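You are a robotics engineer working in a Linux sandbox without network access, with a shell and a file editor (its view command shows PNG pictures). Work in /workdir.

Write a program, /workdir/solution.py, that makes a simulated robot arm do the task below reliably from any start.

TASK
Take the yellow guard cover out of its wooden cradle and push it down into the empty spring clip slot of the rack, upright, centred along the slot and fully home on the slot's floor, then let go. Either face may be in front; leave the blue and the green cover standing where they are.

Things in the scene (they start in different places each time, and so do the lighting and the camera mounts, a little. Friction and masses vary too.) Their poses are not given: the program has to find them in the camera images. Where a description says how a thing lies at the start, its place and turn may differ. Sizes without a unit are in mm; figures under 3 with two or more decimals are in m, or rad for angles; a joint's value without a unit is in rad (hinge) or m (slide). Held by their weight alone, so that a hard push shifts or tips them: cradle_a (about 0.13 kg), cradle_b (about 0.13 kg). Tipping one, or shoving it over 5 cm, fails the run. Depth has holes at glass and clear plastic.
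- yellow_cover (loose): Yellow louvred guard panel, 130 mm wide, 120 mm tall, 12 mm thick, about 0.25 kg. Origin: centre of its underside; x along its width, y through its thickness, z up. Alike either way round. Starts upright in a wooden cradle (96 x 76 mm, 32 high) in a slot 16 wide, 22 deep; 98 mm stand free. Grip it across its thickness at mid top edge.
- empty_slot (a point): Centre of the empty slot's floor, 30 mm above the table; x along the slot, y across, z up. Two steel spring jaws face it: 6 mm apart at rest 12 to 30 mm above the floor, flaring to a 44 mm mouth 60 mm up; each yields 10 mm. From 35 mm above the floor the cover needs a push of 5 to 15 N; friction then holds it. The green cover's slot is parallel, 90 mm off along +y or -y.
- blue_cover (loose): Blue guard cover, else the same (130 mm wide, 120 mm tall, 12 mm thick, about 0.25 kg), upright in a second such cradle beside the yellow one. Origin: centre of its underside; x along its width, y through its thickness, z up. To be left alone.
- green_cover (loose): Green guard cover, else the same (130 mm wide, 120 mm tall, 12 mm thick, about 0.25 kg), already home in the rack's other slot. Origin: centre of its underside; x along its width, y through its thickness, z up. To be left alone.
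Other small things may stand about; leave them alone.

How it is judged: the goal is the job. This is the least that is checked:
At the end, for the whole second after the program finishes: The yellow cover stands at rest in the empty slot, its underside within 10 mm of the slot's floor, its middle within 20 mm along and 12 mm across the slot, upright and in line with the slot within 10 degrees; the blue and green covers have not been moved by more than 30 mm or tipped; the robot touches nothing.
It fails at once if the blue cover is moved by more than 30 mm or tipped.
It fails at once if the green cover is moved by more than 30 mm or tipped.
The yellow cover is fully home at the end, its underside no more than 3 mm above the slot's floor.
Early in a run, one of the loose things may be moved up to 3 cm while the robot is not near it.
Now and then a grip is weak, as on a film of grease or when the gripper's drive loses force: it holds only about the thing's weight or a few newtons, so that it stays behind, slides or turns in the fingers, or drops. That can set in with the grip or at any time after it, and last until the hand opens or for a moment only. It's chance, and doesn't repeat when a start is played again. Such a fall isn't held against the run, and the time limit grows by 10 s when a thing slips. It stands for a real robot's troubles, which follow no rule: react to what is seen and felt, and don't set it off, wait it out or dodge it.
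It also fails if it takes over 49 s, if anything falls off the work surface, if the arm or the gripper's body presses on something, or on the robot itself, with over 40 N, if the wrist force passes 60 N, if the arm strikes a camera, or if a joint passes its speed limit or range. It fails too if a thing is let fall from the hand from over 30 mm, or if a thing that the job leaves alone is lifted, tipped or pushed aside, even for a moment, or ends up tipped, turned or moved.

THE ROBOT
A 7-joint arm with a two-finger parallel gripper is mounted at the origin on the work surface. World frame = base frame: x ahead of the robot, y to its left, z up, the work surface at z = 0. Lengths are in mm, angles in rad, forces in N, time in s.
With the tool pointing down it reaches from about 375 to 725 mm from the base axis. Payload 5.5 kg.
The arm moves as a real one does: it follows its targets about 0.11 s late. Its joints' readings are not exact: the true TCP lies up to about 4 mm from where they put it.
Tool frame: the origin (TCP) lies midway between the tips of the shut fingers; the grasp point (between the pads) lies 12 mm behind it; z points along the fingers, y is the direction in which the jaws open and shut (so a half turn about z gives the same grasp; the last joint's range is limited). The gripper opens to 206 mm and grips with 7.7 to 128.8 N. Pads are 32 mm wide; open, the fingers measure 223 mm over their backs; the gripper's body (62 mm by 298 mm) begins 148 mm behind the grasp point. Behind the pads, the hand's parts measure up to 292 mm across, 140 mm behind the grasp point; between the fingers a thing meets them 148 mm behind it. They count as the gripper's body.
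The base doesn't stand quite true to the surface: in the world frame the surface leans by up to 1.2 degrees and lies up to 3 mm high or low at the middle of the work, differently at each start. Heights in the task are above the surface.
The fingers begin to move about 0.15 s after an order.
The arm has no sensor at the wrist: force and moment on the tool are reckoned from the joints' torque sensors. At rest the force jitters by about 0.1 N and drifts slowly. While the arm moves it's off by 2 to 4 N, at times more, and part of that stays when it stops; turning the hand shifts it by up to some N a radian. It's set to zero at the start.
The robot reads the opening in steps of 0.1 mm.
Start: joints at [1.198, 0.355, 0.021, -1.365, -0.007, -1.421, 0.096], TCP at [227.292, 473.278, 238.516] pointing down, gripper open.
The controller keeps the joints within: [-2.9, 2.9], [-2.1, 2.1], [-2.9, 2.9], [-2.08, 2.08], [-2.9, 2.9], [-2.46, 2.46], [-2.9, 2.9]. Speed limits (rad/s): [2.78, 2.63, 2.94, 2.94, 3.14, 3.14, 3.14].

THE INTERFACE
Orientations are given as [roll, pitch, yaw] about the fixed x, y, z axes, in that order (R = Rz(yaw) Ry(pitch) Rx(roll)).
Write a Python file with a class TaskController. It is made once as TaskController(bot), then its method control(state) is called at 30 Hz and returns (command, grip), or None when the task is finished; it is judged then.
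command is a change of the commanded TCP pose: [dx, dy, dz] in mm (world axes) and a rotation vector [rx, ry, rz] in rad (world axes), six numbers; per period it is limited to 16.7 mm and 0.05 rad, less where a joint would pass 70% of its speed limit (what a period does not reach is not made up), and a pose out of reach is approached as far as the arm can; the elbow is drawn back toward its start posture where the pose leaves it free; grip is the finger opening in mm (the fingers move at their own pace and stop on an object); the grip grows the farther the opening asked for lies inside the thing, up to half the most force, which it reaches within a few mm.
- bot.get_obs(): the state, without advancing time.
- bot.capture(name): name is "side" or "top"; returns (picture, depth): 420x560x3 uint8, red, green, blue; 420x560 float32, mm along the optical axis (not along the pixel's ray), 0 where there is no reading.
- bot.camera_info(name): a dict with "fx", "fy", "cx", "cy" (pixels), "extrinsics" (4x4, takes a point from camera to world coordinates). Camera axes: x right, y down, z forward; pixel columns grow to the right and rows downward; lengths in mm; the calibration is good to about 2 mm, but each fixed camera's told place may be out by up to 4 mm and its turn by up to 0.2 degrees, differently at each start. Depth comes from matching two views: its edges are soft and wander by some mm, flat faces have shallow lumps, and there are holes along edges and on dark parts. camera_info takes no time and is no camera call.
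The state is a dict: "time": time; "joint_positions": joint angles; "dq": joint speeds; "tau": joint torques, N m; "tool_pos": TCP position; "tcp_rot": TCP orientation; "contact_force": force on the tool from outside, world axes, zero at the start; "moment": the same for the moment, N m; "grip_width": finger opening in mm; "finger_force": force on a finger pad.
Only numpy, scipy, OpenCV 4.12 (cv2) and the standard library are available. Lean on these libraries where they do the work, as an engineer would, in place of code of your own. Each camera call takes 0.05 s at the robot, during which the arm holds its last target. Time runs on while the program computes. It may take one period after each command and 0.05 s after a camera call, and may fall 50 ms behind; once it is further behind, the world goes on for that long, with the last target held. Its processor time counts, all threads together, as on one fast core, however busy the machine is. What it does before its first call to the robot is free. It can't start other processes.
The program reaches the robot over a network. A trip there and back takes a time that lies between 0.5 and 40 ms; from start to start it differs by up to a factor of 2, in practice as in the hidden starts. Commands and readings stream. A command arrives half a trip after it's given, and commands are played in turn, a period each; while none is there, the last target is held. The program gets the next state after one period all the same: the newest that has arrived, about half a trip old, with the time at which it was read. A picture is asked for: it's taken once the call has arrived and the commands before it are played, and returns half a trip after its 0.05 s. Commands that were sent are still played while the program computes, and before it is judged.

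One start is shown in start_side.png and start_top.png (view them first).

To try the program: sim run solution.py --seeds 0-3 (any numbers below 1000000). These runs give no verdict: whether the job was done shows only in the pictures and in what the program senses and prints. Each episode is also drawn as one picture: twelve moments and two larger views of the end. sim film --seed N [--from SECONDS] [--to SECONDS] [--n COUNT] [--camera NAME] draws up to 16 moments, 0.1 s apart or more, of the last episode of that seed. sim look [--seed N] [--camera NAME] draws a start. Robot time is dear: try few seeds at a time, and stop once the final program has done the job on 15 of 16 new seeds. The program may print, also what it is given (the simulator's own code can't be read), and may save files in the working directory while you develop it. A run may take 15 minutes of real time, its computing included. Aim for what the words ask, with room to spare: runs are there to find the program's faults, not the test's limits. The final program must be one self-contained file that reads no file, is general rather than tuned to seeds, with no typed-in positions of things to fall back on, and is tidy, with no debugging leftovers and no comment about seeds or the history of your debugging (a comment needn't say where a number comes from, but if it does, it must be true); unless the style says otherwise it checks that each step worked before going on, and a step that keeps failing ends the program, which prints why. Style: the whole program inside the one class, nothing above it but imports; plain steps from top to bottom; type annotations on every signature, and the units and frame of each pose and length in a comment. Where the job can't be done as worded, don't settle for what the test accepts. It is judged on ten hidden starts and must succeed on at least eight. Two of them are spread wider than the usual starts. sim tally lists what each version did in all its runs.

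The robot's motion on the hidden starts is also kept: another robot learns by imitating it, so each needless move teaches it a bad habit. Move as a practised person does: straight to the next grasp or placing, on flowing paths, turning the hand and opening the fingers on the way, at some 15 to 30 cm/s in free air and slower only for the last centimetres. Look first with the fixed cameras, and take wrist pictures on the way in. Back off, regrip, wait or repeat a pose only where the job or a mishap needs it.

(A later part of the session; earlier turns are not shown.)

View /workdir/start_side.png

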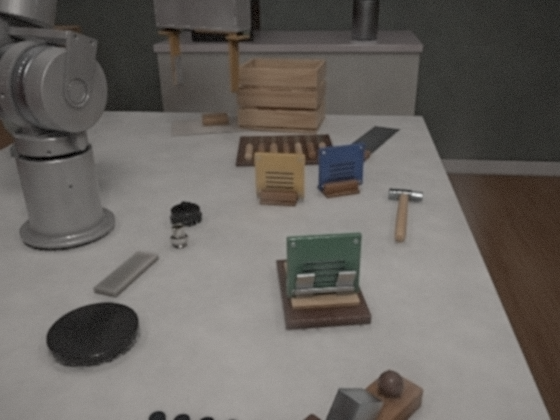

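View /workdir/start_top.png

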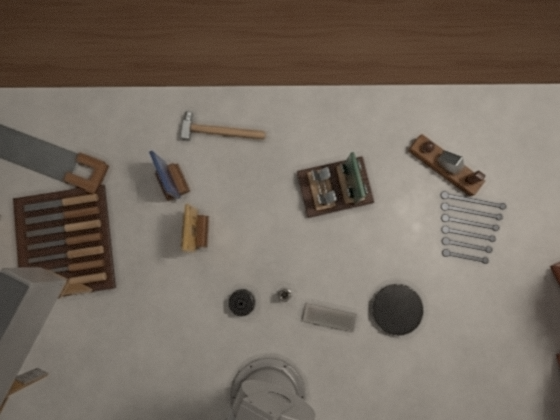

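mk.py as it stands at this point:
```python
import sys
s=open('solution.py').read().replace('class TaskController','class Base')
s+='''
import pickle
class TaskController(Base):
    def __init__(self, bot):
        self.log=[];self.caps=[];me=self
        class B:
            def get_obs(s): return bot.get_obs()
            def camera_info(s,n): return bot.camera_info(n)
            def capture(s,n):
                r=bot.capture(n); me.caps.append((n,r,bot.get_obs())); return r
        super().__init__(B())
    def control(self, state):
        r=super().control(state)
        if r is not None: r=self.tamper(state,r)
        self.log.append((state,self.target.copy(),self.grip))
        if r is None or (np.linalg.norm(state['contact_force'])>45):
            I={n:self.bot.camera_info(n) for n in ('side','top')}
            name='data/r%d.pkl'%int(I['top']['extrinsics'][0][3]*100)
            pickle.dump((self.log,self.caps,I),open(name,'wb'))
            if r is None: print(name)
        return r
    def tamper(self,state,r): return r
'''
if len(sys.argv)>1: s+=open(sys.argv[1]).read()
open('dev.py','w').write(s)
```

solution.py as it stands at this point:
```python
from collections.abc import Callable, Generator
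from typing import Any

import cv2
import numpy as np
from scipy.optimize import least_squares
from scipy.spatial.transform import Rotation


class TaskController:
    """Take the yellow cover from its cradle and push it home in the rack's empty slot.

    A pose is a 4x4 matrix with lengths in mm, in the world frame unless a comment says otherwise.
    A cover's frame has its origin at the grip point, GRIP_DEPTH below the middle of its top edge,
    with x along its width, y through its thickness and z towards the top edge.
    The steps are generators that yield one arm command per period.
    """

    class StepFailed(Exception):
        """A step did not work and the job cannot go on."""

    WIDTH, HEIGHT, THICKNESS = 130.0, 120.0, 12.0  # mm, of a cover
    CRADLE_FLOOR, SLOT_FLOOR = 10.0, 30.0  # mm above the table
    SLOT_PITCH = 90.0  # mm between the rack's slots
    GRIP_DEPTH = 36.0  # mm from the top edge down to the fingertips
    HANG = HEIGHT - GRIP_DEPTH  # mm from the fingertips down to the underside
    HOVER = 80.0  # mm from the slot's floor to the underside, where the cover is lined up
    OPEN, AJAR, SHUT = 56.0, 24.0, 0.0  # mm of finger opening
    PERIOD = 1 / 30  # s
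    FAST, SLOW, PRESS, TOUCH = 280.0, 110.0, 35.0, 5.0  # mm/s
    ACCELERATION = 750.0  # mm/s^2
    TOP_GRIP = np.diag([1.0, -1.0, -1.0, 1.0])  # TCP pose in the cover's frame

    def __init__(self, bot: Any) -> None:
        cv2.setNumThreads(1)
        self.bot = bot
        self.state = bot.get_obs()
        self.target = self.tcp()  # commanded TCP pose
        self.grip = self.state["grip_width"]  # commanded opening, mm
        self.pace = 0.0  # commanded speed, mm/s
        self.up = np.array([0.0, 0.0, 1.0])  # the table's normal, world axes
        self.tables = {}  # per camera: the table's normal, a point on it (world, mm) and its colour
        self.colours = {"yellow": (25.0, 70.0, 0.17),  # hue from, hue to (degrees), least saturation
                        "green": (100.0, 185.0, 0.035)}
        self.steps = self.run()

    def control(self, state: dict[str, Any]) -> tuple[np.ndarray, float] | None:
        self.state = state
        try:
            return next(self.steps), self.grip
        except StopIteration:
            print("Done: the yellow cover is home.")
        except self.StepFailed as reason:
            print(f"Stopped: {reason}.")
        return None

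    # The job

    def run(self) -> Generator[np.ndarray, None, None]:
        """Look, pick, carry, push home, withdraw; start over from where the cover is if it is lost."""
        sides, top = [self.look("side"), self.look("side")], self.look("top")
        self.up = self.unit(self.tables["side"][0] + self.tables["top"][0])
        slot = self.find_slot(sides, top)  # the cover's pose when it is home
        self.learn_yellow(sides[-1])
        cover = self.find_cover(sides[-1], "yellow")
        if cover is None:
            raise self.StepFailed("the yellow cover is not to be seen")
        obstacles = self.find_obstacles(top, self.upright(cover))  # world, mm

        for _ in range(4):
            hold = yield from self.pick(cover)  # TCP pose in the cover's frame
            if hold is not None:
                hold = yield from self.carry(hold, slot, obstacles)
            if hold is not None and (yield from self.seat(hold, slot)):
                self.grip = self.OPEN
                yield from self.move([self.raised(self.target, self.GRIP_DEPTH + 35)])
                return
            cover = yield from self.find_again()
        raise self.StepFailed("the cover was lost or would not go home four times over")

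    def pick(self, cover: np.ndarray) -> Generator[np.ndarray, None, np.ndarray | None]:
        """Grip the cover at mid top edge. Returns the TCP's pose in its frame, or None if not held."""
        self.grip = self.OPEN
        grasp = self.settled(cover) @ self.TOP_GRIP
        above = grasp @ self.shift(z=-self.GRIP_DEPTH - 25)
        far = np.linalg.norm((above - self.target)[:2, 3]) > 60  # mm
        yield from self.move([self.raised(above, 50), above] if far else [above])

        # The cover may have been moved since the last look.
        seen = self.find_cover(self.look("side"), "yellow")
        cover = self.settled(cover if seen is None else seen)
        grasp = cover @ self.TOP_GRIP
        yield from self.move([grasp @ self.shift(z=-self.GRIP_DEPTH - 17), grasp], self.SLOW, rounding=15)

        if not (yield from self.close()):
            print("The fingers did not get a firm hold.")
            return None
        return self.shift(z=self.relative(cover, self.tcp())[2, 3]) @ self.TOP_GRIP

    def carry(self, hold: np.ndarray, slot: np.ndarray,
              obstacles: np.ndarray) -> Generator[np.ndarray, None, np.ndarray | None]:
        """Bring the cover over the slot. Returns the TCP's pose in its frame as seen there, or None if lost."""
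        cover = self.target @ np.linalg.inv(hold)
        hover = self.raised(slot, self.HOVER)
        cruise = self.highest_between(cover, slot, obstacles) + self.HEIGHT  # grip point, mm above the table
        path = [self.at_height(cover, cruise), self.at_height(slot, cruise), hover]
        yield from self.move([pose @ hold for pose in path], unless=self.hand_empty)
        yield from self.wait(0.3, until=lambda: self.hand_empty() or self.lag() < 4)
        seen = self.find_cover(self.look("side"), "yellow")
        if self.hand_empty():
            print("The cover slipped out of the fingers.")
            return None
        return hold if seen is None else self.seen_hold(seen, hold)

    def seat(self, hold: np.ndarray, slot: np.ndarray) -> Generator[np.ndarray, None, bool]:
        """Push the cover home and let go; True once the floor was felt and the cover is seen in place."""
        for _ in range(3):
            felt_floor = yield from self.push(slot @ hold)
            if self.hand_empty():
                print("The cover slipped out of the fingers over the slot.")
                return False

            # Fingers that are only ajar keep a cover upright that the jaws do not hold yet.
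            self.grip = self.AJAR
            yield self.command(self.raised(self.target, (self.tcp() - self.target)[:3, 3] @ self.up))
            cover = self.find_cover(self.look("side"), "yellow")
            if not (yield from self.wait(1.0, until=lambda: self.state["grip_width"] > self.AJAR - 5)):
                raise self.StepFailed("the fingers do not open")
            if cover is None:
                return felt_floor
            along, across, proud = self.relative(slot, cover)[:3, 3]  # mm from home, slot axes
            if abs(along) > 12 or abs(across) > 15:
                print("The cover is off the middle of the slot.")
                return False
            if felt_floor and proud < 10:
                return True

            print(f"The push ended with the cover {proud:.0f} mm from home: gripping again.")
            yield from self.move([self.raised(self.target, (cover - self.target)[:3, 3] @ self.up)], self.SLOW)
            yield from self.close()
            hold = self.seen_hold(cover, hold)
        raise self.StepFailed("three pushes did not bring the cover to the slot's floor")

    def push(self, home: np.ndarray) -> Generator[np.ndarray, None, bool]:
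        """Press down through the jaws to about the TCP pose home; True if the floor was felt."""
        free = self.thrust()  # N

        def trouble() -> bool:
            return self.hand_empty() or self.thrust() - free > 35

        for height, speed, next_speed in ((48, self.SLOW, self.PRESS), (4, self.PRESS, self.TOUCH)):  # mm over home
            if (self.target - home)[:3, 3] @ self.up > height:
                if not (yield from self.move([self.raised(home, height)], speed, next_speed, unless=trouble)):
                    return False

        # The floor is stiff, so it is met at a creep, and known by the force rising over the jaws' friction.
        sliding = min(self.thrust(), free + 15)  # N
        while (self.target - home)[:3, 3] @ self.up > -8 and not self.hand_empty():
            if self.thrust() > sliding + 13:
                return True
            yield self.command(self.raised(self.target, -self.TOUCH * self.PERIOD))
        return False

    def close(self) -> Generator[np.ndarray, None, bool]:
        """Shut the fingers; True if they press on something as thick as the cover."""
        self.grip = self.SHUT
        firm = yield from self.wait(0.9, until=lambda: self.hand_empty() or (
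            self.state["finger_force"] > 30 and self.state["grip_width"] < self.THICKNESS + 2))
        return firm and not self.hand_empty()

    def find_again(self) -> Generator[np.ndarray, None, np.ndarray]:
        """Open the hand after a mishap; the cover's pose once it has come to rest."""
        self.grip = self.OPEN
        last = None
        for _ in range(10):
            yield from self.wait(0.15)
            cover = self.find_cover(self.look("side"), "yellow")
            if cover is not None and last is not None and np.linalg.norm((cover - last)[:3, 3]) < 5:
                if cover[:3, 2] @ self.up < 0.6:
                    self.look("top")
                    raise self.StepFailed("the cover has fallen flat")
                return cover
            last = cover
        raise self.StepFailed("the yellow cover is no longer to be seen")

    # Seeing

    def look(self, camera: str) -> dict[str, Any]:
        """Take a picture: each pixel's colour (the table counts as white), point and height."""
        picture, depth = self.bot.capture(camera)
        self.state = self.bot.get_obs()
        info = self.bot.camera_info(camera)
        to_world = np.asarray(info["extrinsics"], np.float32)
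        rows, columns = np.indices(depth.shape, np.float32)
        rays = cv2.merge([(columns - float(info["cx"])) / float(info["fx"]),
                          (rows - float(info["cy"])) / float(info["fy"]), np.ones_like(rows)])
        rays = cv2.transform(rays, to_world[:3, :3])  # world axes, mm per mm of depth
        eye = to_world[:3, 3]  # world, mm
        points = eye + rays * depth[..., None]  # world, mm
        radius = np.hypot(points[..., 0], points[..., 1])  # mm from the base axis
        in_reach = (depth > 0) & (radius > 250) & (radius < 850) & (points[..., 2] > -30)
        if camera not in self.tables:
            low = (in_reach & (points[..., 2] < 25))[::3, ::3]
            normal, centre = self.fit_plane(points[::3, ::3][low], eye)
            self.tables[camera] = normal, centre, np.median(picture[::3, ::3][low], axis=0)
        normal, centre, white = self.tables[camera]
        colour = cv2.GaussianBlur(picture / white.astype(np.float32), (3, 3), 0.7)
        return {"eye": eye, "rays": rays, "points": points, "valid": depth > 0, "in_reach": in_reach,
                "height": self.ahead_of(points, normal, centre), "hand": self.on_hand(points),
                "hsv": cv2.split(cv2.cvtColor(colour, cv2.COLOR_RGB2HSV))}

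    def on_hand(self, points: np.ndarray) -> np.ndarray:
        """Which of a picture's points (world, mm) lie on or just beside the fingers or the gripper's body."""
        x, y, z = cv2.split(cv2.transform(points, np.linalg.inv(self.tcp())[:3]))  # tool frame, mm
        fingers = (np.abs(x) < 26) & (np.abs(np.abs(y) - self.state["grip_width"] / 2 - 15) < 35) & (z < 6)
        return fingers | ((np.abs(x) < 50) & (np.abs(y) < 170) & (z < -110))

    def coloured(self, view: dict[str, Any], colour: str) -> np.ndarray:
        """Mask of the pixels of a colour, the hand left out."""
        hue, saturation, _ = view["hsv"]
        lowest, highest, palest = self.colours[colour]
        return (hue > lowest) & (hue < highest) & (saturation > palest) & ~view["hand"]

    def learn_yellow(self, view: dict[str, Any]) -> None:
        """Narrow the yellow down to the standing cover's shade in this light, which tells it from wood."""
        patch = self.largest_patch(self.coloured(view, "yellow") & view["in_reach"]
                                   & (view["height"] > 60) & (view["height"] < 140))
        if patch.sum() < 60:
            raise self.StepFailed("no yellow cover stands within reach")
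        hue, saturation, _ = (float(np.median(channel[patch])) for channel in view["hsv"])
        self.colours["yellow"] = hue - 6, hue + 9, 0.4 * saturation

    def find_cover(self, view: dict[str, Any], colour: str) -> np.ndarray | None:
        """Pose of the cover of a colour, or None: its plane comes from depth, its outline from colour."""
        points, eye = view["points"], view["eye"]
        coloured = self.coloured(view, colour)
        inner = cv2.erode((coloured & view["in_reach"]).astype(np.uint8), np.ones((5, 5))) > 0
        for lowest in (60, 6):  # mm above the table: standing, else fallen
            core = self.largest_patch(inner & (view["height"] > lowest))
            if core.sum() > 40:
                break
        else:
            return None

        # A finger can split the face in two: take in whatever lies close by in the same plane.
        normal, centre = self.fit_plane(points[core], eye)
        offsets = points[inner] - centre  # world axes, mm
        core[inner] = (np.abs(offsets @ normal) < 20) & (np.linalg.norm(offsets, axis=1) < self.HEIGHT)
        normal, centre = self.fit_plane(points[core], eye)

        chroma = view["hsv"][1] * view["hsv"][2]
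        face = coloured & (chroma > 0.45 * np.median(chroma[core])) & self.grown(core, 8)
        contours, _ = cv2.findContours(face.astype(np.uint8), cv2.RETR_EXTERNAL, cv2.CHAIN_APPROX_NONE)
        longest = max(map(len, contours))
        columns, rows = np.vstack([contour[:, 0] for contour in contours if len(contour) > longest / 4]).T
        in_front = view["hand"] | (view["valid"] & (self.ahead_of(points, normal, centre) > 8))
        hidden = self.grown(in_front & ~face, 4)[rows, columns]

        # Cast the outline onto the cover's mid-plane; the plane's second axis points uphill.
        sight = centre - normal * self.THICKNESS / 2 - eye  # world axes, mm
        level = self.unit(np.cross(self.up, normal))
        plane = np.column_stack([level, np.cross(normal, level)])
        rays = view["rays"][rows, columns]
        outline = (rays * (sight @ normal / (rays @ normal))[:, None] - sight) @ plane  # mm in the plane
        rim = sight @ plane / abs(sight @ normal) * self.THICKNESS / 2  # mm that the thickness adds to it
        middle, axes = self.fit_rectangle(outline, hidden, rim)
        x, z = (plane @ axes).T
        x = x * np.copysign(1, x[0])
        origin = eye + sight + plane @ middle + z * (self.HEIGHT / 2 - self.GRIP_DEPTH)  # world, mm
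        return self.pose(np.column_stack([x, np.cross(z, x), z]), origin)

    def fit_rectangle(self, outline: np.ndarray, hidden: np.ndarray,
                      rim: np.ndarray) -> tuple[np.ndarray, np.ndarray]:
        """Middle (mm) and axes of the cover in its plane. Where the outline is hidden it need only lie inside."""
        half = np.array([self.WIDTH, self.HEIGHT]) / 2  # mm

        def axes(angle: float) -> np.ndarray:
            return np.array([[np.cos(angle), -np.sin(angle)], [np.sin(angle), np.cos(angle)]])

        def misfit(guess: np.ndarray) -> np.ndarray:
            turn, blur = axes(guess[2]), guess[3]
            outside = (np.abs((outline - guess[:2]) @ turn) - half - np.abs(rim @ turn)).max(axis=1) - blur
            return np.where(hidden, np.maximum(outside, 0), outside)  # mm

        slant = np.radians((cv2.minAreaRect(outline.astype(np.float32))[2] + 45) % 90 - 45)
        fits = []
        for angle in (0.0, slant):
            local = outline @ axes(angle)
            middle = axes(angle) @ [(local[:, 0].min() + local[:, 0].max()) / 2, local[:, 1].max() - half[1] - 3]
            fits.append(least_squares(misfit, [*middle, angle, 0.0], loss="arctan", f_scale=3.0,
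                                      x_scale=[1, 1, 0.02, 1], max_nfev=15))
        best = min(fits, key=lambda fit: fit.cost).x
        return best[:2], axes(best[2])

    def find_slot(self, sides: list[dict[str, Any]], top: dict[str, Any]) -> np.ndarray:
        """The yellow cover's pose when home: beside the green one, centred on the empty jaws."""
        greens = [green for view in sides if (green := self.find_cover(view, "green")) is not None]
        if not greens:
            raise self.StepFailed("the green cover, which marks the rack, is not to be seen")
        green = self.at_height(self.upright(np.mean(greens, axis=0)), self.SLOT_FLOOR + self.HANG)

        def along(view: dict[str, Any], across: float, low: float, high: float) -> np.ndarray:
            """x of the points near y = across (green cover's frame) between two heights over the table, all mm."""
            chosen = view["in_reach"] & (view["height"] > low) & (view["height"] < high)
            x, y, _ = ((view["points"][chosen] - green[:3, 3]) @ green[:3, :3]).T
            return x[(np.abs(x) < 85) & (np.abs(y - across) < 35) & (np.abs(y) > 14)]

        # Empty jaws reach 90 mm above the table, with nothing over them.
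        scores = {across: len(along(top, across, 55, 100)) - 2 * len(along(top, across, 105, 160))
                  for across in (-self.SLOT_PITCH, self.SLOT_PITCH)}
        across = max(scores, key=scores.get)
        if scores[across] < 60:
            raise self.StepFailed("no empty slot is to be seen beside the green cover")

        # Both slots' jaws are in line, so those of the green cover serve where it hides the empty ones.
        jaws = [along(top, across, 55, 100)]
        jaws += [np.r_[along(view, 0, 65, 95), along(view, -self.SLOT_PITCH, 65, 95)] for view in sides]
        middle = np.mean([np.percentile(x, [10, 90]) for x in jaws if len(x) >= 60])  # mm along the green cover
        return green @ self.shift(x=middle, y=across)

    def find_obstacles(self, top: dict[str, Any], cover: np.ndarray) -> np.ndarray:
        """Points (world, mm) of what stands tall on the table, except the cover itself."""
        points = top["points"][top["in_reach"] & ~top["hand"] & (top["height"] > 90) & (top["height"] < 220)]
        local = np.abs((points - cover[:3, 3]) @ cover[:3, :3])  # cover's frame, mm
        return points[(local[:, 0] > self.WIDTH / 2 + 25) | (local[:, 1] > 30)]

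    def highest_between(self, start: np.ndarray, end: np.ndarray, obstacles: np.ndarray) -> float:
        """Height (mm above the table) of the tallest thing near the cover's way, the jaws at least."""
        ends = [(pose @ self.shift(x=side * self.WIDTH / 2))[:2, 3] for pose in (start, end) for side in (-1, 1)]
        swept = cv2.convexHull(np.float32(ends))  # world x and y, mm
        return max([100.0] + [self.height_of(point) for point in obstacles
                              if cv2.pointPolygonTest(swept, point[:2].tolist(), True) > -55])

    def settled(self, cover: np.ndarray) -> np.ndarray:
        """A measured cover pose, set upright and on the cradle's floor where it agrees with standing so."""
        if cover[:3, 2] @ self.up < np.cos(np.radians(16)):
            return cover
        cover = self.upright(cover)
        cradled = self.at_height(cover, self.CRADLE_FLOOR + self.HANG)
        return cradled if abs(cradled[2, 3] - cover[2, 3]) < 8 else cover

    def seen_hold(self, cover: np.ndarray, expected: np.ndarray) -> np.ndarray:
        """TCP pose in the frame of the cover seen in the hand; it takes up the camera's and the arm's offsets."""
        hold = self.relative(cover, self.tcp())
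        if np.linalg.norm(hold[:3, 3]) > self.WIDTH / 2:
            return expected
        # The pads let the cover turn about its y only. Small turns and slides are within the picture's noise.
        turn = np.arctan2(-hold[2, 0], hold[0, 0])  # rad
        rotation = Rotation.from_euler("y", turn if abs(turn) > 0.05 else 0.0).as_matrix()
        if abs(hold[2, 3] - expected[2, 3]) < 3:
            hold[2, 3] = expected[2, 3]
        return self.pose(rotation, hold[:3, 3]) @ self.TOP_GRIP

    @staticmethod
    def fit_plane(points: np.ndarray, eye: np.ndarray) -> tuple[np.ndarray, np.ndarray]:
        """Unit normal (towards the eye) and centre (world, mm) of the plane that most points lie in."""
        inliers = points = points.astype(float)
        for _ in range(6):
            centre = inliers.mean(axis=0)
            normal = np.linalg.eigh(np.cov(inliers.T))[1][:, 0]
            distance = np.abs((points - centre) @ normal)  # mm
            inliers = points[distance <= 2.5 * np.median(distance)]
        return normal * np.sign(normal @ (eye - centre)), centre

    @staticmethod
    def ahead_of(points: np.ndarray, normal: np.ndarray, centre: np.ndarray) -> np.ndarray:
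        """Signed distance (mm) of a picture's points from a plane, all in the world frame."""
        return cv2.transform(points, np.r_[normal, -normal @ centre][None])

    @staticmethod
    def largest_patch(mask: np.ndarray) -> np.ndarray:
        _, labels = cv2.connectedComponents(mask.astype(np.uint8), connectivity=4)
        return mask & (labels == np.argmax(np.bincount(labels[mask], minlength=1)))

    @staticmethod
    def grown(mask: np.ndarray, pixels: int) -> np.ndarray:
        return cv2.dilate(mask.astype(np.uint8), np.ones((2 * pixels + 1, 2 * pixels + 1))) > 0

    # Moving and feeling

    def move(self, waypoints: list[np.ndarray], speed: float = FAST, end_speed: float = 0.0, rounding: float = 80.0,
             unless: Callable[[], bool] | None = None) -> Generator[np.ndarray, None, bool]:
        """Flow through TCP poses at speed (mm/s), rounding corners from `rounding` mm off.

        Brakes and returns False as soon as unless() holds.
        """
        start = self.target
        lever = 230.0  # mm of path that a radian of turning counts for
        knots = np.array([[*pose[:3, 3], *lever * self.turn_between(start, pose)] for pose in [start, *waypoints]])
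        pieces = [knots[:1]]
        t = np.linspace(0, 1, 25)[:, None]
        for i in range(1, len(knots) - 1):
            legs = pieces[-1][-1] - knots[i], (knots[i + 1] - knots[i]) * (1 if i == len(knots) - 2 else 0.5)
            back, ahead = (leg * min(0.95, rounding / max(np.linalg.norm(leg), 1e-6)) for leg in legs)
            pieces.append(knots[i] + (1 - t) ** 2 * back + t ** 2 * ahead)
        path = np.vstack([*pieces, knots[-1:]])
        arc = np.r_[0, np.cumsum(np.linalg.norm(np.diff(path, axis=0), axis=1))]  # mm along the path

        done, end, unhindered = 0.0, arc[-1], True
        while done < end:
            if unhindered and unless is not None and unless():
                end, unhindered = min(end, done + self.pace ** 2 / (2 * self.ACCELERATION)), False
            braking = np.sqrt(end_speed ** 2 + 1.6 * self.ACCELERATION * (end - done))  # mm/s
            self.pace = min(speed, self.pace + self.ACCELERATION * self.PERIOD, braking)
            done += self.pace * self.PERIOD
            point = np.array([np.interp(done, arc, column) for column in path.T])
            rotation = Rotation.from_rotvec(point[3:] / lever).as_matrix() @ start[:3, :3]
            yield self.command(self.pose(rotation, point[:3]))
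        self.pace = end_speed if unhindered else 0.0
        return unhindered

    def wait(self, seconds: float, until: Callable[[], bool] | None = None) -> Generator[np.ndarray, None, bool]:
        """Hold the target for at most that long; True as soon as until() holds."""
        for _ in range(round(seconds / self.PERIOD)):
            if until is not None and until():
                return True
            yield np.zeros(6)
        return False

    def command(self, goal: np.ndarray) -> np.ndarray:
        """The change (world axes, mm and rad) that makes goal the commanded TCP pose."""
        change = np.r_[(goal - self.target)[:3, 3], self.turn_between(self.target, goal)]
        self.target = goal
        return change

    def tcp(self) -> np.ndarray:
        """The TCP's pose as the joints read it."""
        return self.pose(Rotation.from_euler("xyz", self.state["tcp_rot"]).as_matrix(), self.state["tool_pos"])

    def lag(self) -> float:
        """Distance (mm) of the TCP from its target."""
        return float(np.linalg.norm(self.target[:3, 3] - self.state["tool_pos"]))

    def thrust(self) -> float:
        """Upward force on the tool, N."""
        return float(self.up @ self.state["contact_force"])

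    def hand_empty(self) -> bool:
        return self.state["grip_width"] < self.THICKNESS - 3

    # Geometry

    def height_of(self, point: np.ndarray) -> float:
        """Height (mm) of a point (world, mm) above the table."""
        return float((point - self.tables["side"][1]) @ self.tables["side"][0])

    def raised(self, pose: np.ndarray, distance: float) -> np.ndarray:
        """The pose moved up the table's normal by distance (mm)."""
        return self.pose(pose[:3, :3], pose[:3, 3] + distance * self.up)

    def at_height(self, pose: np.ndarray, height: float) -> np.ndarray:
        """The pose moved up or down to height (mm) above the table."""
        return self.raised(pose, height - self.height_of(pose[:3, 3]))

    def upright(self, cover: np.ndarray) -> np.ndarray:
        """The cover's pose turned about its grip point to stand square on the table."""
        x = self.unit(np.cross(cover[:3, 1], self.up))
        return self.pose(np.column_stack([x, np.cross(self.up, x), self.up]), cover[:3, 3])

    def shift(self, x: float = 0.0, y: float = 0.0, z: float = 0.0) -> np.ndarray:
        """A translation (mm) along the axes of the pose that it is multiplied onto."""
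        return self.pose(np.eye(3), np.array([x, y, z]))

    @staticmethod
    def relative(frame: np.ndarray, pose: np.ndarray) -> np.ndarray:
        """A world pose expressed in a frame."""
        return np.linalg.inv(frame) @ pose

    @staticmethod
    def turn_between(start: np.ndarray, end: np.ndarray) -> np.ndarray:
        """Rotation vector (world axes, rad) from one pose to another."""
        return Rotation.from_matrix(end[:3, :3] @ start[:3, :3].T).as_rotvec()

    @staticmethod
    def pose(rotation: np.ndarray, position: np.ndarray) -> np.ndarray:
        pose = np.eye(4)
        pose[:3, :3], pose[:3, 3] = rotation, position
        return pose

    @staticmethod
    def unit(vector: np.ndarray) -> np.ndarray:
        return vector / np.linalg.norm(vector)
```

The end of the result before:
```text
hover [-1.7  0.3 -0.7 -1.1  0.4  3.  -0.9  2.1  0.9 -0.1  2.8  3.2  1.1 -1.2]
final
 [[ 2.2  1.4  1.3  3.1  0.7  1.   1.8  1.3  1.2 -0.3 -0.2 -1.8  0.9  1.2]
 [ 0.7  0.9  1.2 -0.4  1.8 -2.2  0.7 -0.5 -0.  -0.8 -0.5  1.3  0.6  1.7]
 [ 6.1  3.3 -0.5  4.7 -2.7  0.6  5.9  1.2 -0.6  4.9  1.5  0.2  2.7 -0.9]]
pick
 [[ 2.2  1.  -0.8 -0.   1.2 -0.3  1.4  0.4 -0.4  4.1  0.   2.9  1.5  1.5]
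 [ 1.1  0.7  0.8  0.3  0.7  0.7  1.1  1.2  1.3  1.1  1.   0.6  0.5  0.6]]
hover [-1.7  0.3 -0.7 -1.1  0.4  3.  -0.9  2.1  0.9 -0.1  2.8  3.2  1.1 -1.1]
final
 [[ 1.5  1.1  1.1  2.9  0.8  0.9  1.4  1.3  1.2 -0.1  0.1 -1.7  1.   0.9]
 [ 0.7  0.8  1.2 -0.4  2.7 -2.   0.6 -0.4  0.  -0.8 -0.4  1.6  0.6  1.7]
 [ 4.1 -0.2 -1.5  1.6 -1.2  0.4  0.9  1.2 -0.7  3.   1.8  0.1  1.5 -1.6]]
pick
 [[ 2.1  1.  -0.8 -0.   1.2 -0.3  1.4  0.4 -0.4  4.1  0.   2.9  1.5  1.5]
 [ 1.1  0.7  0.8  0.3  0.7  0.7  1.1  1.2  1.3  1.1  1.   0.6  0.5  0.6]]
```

```bash
cd /workdir; python3 - <<'E'
s=open('solution.py').read()
def rep(a,b):
    global s
    assert s.count(a)==1,(s.count(a),a)
    s=s.replace(a,b)
def between(a,b,new):
    global s
    i=s.index(a);j=s.index(b,i);s=s[:i]+new+s[j:]
rep("from typing import Any\n","from itertools import product\nfrom typing import Any\n")
rep("    OPEN, AJAR, SHUT = 56.0, 24.0, 0.0  # mm of finger opening\n","    OPEN, AJAR = 44.0, 12.0  # mm of finger opening beyond what is gripped\n")
rep("""        self.target = self.tcp()  # commanded TCP pose
""","""        self.start = self.tcp()  # a TCP pose that leaves both cameras a clear view
        self.target = self.tcp()  # commanded TCP pose
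""")
rep("        self.pace = 0.0  #","        self.span = self.THICKNESS  # the cover's size between the pads, mm\n        self.pace = 0.0  #")
between("        for _ in range(4):\n            hold","    # Seeing",'''        for _ in range(4):
            if self.stands(cover):
                hold = yield from self.pick(cover)  # TCP pose in the cover's frame
            else:
                hold = yield from self.pick_fallen(slot)
            if hold is not None:
                hold = yield from self.carry(hold, slot, obstacles)
            if hold is not None and (yield from self.seat(hold, slot)):
                self.grip = self.span + self.OPEN
                yield from self.move([self.raised(self.target, self.GRIP_DEPTH + 35)])
                return
            cover = yield from self.find_again()
        raise self.StepFailed("the cover was lost or would not go home four times over")

    def pick(self, cover: np.ndarray) -> Generator[np.ndarray, None, np.ndarray | None]:
        """Grip the standing cover at mid top edge. Returns the TCP's pose in its frame, or None if not held."""
        self.span = self.THICKNESS
        above = self.settled(cover) @ self.shift(z=self.GRIP_DEPTH + 25) @ self.TOP_GRIP
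        if self.target[2, 3] < above[2, 3] - 10:
            yield from self.move([self.raised(self.target, above[2, 3] - self.target[2, 3])])
        self.grip = self.span + self.OPEN
        far = np.linalg.norm((above - self.target)[:2, 3]) > 60  # mm
        yield from self.move([self.raised(above, 50), above] if far else [above])

        # The cover may have been moved since the last look.
        cover = self.find_cover(self.look("side"), "yellow")
        if not self.stands(cover):
            print("The cover no longer stands where it stood.")
            return None
        cover = self.settled(cover)
        entry = cover @ self.shift(z=self.GRIP_DEPTH + 17)
        yield from self.move([entry @ self.TOP_GRIP, cover @ self.TOP_GRIP], self.SLOW, rounding=15)

        if not (yield from self.close()):
            return None
        return self.shift(z=self.relative(cover, self.tcp())[2, 3]) @ self.TOP_GRIP

    def carry(self, hold: np.ndarray, slot: np.ndarray,
              obstacles: np.ndarray) -> Generator[np.ndarray, None, np.ndarray | None]:
        """Bring the cover over the slot. Returns the TCP's pose in its frame as seen there, or None if lost."""
        cover = self.target @ np.linalg.inv(hold)
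        cruise = self.highest_between(cover, slot, obstacles) + self.HEIGHT  # grip point, mm above the table
        path = [self.at_height(cover, cruise), self.at_height(slot, cruise), self.raised(slot, self.HOVER)]
        yield from self.move([pose @ hold for pose in path], unless=self.hand_empty)
        arrived = yield from self.wait(1.0, until=lambda: self.hand_empty() or self.on_target())
        seen = self.find_cover(self.look("side"), "yellow")
        if self.hand_empty():
            print("The cover slipped out of the fingers.")
            return None
        if not arrived:
            raise self.StepFailed("the arm cannot reach the slot")
        return hold if seen is None else self.seen_hold(seen, hold, least_turn=0.03)

    def seat(self, hold: np.ndarray, slot: np.ndarray) -> Generator[np.ndarray, None, bool]:
        """Push the cover home and let go; True once the floor was felt and the cover is seen in place."""
        for _ in range(3):
            felt_floor = yield from self.push(slot @ hold)
            if self.hand_empty():
                print("The cover slipped out of the fingers over the slot.")
                return False

            # Stop pressing. Fingers that are only ajar keep a cover upright that the jaws do not hold yet.
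            self.grip = self.span + self.AJAR
            yield self.command(self.raised(self.target, self.over(self.tcp(), self.target)))
            cover = self.find_cover(self.look("side"), "yellow")
            if not (yield from self.wait(1.0, until=lambda: self.state["grip_width"] > self.grip - 5)):
                raise self.StepFailed("the fingers do not open")
            if cover is None:
                print("The cover is not to be seen in the slot.")
                return False
            placed = self.relative(slot, cover)
            along, across, proud = placed[:3, 3]  # mm from home, slot axes
            if abs(along) > 12 or abs(across) > 15:
                print("The cover is off the middle of the slot.")
                return False
            if felt_floor and proud < 9 and abs(placed[2, 0]) < 0.1:
                return True

            print(f"The cover is not surely home (seen {proud:.0f} mm above it): gripping again.")
            yield from self.move([self.raised(self.target, self.over(cover, self.target))], self.SLOW)
            if not (yield from self.close()):
                return False
            hold = self.seen_hold(cover, hold, least_turn=0.08)
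        raise self.StepFailed("three pushes did not bring the cover to the slot's floor")

    def push(self, home: np.ndarray) -> Generator[np.ndarray, None, bool]:
        """Press down through the jaws to about the TCP pose home; True if the floor was felt."""
        free = self.thrust()  # N

        def trouble() -> bool:
            return self.hand_empty() or self.thrust() - free > 35

        # Into the mouth, then through the jaws' throat; heights are mm above home.
        for height, speed in ((48.0, self.SLOW), (18.0, self.PRESS)):
            goal = self.raised(home, min(height, self.over(self.target, home)))
            if not (yield from self.move([goal], speed, end_speed=self.PRESS, unless=trouble)):
                return False

        # The floor is stiff: meet it at a creep, with a grip eased enough for the cover to level itself on it.
        self.grip = self.state["grip_width"] - 0.45
        sliding = self.thrust()  # N, the jaws' friction alone
        while (height := self.over(self.target, home)) > -7 and not self.hand_empty():
            sliding = min(sliding, self.thrust())
            if self.thrust() > sliding + 13:
                return True
            yield self.command(self.raised(self.target, -max(self.TOUCH, 2 * height) * self.PERIOD))
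        return self.thrust() > sliding + 7  # the pads are sliding down a cover that has stopped

    def close(self) -> Generator[np.ndarray, None, bool]:
        """Shut the fingers; True if they press on something of the cover's size."""
        self.grip = self.span - 12
        firm = yield from self.wait(0.9, until=lambda: self.hand_empty() or (
            self.state["finger_force"] > 30 and self.state["grip_width"] < self.span + 2))
        if firm and not self.hand_empty():
            return True
        print("The fingers did not get a firm hold.")
        return False

    # After a mishap

    def find_again(self) -> Generator[np.ndarray, None, np.ndarray | None]:
        """Open the hand; the cover's pose once it is at rest, or None if the side camera cannot tell."""
        self.grip = self.span + self.OPEN
        last = None
        for _ in range(6):
            yield from self.wait(0.15)
            cover = self.find_cover(self.look("side"), "yellow")
            if cover is not None and last is not None and np.linalg.norm((cover - last)[:3, 3]) < 5:
                return cover
            last = cover
        return None

    def pick_fallen(self, slot: np.ndarray) -> Generator[np.ndarray, None, np.ndarray | None]:
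        """Grip a fallen cover across its width. Returns the TCP's pose in its frame, or None if not held."""
        clear = 220.0  # mm above the table
        yield from self.move([self.at_height(self.target, max(clear, self.height_of(self.target[:3, 3]))), self.start])
        top = self.look("top")
        cover = self.find_cover(top, "yellow")
        if cover is None:
            raise self.StepFailed("the fallen cover is not to be seen")
        cover, hold = self.plan_edge_grip(cover, slot, top)

        self.span = self.WIDTH
        self.grip = self.span + self.OPEN
        grasp = cover @ hold
        yield from self.move([self.at_height(grasp, clear), self.raised(grasp, 22)])
        if not (yield from self.wait(1.0, until=self.on_target)):
            raise self.StepFailed("the arm cannot reach the fallen cover")

        # The edges are thin, so feel for the table and close just above it.
        yield from self.wait(0.2)
        free = self.thrust()  # N
        if not (yield from self.move([self.raised(grasp, -6)], 1.6 * self.TOUCH,
                                     unless=lambda: self.thrust() > free + 8)):
            yield self.command(self.raised(self.target, self.over(self.tcp(), self.target) + 1.5))
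        if not (yield from self.close()):
            return None
        return self.pose(hold[:3, :3], self.relative(cover, self.tcp())[:3, 3])

    def plan_edge_grip(self, cover: np.ndarray, slot: np.ndarray,
                       top: dict[str, Any]) -> tuple[np.ndarray, np.ndarray]:
        """The cover's pose, either face in front, and the TCP's pose in it for a grip across the width.

        The hand leans one way to grip and the other way at the slot; the least lean that has room wins.
        """
        others = top["points"][top["valid"] & ~top["hand"] & (top["height"] > 14) & (top["height"] < 220)]
        local = (others - cover[:3, 3]) @ cover[:3, :3]  # cover's frame, mm
        others = others[np.any(np.abs(local + [0, 0, self.HEIGHT / 2 - self.GRIP_DEPTH]) > [75, 18, 70], axis=1)]

        def has_room(tcp: np.ndarray) -> bool:
            wrist = (tcp @ self.shift(z=-390))[:3, 3]  # world, mm
            twist = self.angles(tcp)[2] - np.arctan2(wrist[1], wrist[0])  # rad, about the last joint's angle
            if not 420 < np.hypot(*wrist[:2]) < 750 or abs(twist) > 2.4:
                return False
            for lift in range(0, 160, 20):  # mm
                x, y, z = ((others - self.raised(tcp, lift)[:3, 3]) @ tcp[:3, :3]).T  # tool frame, mm
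                fingers = (np.abs(x) < 21) & (np.abs(np.abs(y) - 85) < 22) & (z < 0)
                body = (np.abs(x) < 42) & (np.abs(y) < 160) & (z < -142)
                if np.count_nonzero(fingers | body) > 3:
                    return False
            return True

        plans = []
        for face, jaws, slant in product((1, -1), (1, -1), np.radians(np.arange(-75, 76, 15))):
            seen_as = cover @ np.diag([face, face, 1, 1])
            turn = Rotation.from_euler("zx", [jaws * np.pi / 2, slant]).as_matrix()
            hold = self.pose(turn, np.zeros(3)) @ self.TOP_GRIP
            grasp, place = seen_as @ hold, slot @ hold
            lean = np.arccos(min(-grasp[2, 2], -place[2, 2]))  # rad
            if lean < 1.35 and has_room(grasp) and has_room(place):
                plans.append((lean + 0.1 * abs(self.angles(grasp)[2] - self.angles(place)[2]), seen_as, hold))
        if not plans:
            raise self.StepFailed("the cover has fallen where the hand has no room or reach to stand it up")
        return min(plans, key=lambda plan: plan[0])[1:]

''')
rep("""        middle, axes = self.fit_rectangle(outline, hidden, rim)
""","""        slant = np.radians((cv2.minAreaRect(outline.astype(np.float32))[2] + 45) % 90 - 45)
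        angles = [0.0, slant]
        if normal @ self.up > 0.7:
            spots = (points[core] - eye - sight) @ plane - cv2.minAreaRect(outline.astype(np.float32))[0]
            angles = [self.louvres_down(spots, view["hsv"][2][core], slant)]
        middle, axes = self.fit_rectangle(outline, hidden, rim, angles)
""")
rep("""        slant = np.radians((cv2.minAreaRect(outline.astype(np.float32))[2] + 45) % 90 - 45)
        angles""","""        middle, _, degrees = cv2.minAreaRect(outline.astype(np.float32))
        slant = np.radians((degrees + 45) % 90 - 45)
        angles""")
rep("- cv2.minAreaRect(outline.astype(np.float32))[0]\n","- middle  # mm in the plane\n")
between("    def fit_rectangle","    def find_slot",'''    def louvres_down(self, spots: np.ndarray, brightness: np.ndarray, slant: float) -> float:
        """A lying cover's turn in its plane (rad), told by the dark louvres; spots are mm from its middle."""
        def lower_half(angle: float) -> float:
            x, z = (spots @ self.plane_axes(angle)).T  # mm
            patch = brightness[(np.abs(x) < 32) & (z > -42) & (z < -8)]
            return patch.mean() if patch.size else np.inf

        return min(slant + np.arange(4) * np.pi / 2, key=lower_half)

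    def fit_rectangle(self, outline: np.ndarray, hidden: np.ndarray, rim: np.ndarray,
                      angles: list[float]) -> tuple[np.ndarray, np.ndarray]:
        """Middle (mm) and axes of the cover in its plane, turned by about one of the angles (rad).

        Where something in front cuts the outline, the outline need only lie inside the cover.
        """
        half = np.array([self.WIDTH, self.HEIGHT]) / 2  # mm

        def misfit(guess: np.ndarray) -> np.ndarray:
            axes, blur = self.plane_axes(guess[2]), guess[3]
            outside = (np.abs((outline - guess[:2]) @ axes) - half - np.abs(rim @ axes)).max(axis=1) - blur
            return np.where(hidden, np.maximum(outside, 0), outside)  # mm

        fits = []
        for angle in angles:
            x, z = (outline @ self.plane_axes(angle)).T  # mm
            middle = self.plane_axes(angle) @ [(x.min() + x.max()) / 2, z.max() - half[1] - 3]
            fits.append(least_squares(misfit, [*middle, angle, 0.0], loss="arctan", f_scale=3.0,
                                      x_scale=[1, 1, 0.02, 1], max_nfev=15))
        best = min(fits, key=lambda fit: fit.cost).x
        return best[:2], self.plane_axes(best[2])

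''')
rep("    def settled(",'''    def stands(self, cover: np.ndarray | None) -> bool:
        """Whether a cover was seen, and on end so that its top edge can be gripped."""
        return cover is not None and cover[:3, 2] @ self.up > 0.88 and self.height_of(cover[:3, 3]) > 65

    def settled(''')
between("    def seen_hold","    @staticmethod\n    def fit_plane",'''    def seen_hold(self, cover: np.ndarray, expected: np.ndarray, least_turn: float) -> np.ndarray:
        """TCP pose in the frame of the cover seen in the hand; it takes up the camera's and the arm's offsets.

        The pads let the cover turn about the tool's y only. A turn under least_turn (rad) or a slide
        of a few mm is within the picture's noise, and the expected pose is the better one then.
        """
        seen = self.relative(cover, self.tcp())
        if np.linalg.norm(seen[:3, 3]) > self.WIDTH / 2:
            return expected
        turn = self.turn_between(expected, seen) @ expected[:3, 1]  # rad
        rotation = Rotation.from_euler("y", turn if abs(turn) > least_turn else 0.0).as_matrix()
        if -6 < seen[2, 3] - expected[2, 3] < 2.5:
            seen[2, 3] = expected[2, 3]
        return self.pose(expected[:3, :3] @ rotation, seen[:3, 3])

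''')
rep("        start = self.target\n","")
rep("*lever * self.turn_between(start, pose)] for pose in [start, *waypoints]","*lever * self.angles(pose)] for pose in [self.target, *waypoints]")
rep("""Rotation.from_rotvec(point[3:] / lever).as_matrix() @ start[:3, :3]
            yield self.command(self.pose(rotation, point[:3]))""","""Rotation.from_euler("xyz", point[3:] / lever).as_matrix()
            yield self.command(self.pose(rotation, point[:3]) @ self.TOP_GRIP)""")
between("    def lag(","    def thrust",'''    def on_target(self) -> bool:
        return np.linalg.norm(self.target[:3, 3] - self.state["tool_pos"]) < 4  # mm

''')
rep("< self.THICKNESS - 3\n","< self.span - 3  # mm\n")
rep("    def raised(",'''    def over(self, upper: np.ndarray, lower: np.ndarray) -> float:
        """Height (mm) of one pose over another."""
        return float((upper - lower)[:3, 3] @ self.up)

    def angles(self, tcp: np.ndarray) -> np.ndarray:
        """Roll, pitch and yaw (rad) of a TCP pose, counted from pointing straight down."""
        return Rotation.from_matrix((tcp @ self.TOP_GRIP)[:3, :3]).as_euler("xyz")

    def raised(''')
rep("    @staticmethod\n    def pose(",'''    @staticmethod
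    def plane_axes(angle: float) -> np.ndarray:
        return np.array([[np.cos(angle), -np.sin(angle)], [np.sin(angle), np.cos(angle)]])

    @staticmethod
    def pose(''')
open('solution.py','w').write(s)
d=open('dbg.txt').read().replace("cover,expected)","cover,expected,least_turn)").replace("self.grip==self.AJAR","self.grip==self.span+self.AJAR").replace("[:3,3].round(1))\n        return T","[:3,3].round(1),T is not None and np.degrees(self.relative(self.slot,T)[2,0]).round(1))\n        return T").replace("'slide',","'ff %.0f'%self.state['finger_force'],'slide',")
open('dbg.txt','w').write(d)
E
cat > lay.txt <<'E'
    def carry(self,hold,slot,obs):
        if 'laid' not in self.__dict__:
            self.laid=1
            cover=self.target@np.linalg.inv(hold)
            key=int(self.bot.camera_info('top')['extrinsics'][0][3]*100)
            x,y,yaw,lean={36890:(540,-60,0.1,-.25),40753:(500,230,-0.4,.25),38937:(640,-110,0.3,.25),37812:(470,190,0.0,-.25)}[key]
            p=self.pose(Rotation.from_euler('xyz',[lean,0,yaw]).as_matrix(),[x,y,0])
            yield from self.move([self.at_height(cover,270)@hold,self.at_height(p,270)@hold,self.at_height(p,92)@hold])
            yield from self.wait(.3)
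            self.grip=120
            yield from self.wait(.3)
            yield from self.move([self.raised(self.target,150)])
            print('laid at',self.state['time'])
            return None
        return (yield from super().carry(hold,slot,obs))
    def plan_edge_grip(self,c,slot,top):
        print('fallen',c.round(2))
        c,h=super().plan_edge_grip(c,slot,top); print('plan',self.angles(c@h).round(2),self.angles(slot@h).round(2)); return c,h
E
python3 mk.py dbg.txt; sim run dev.py --seeds 11 | grep -v drawn; cat dbg.txt lay.txt > both.txt; python3 mk.py both.txt; sim run dev.py --seeds 2;  sim run dev.py --seeds 4
```

```text
seed 11: ran (10.6 s, 0.07 s of it while the program computed)
  peaks (forces smoothed over 0.04 s; joint_speed as a share of its limit): {'wrist_N': 20.93, 'joint_speed': 0.22}
  printed:
    hold [ 6.4 -3.  -6.1] exp z -1.6 roll 0.1 yaw -0.4
    t 8.5 push True end -0.4 maxF [1.4 1.6 7.9] ff 25 slide [ 0.7 -0.8  3.1]
    final [-1.6  2.9  0.2] 0.2
    Done: the yellow cover is home.
    data/r37897.pkl
1 run
seed 2: ran (25.02 s, 0.13 s of it while the program computed)
  peaks (forces smoothed over 0.04 s; joint_speed as a share of its limit): {'wrist_N': 15.73, 'joint_speed': 0.45}
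  printed:
    laid at 7.5833
    fallen [[ 1.0000e+00 -0.0000e+00 -1.0000e-01  5.3084e+02]
     [ 1.0000e-01  4.0000e-02  9.9000e-01 -1.3800e+01]
     [ 0.0000e+00 -1.0000e+00  4.0000e-02  5.1500e+00]
     [ 0.0000e+00  0.0000e+00  0.0000e+00  1.0000e+00]]
    plan [-0.    1.01  1.67] [-0.   -0.54  1.33]
    hold [ -3.2 -12.5   4.7] exp z -0.1 roll -91.8 yaw 48.5
    t 22.9 push True end 1.9 maxF [ 1.8  1.6 14. ] ff 35 slide [ 1.2 -1.4  3.5]
    final [ 6.7 -0.7 -1.2] -2.6
    Done: the yellow cover is home.
    data/r36890.pkl
seed 2 drawn, picture: /workdir/pics/film_29_2.png
1 run
seed 4: ran (26.38 s, 0.05 s of it while the program computed)
  peaks (forces smoothed over 0.04 s; joint_speed as a share of its limit): {'wrist_N': 12.5, 'joint_speed': 0.3}
  printed:
    laid at 8.1417
    fallen [[ 9.1000e-01  2.0000e-02 -4.2000e-01  4.8268e+02]
     [-4.2000e-01 -0.0000e+00 -9.1000e-01  1.8854e+02]
     [-2.0000e-02  1.0000e+00  1.0000e-02  1.2290e+01]
     [ 0.0000e+00  0.0000e+00  0.0000e+00  1.0000e+00]]
    plan [ 0.02 -0.26  1.14] [0.05 1.32 1.35]
    hold [-2.1 -3.6 -0.9] exp z -0.3 roll 90.1 yaw 14.4
    t 24.2 push True end 1.3 maxF [ 3.6  1.8 15.6] ff 33 slide [ 1.5  1.3 12.7]
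    final [-0.1 -0.5 -1.9] -2.5
    Done: the yellow cover is home.
    data/r40753.pkl
seed 4 drawn, picture: /workdir/pics/film_30_4.png
1 run
```

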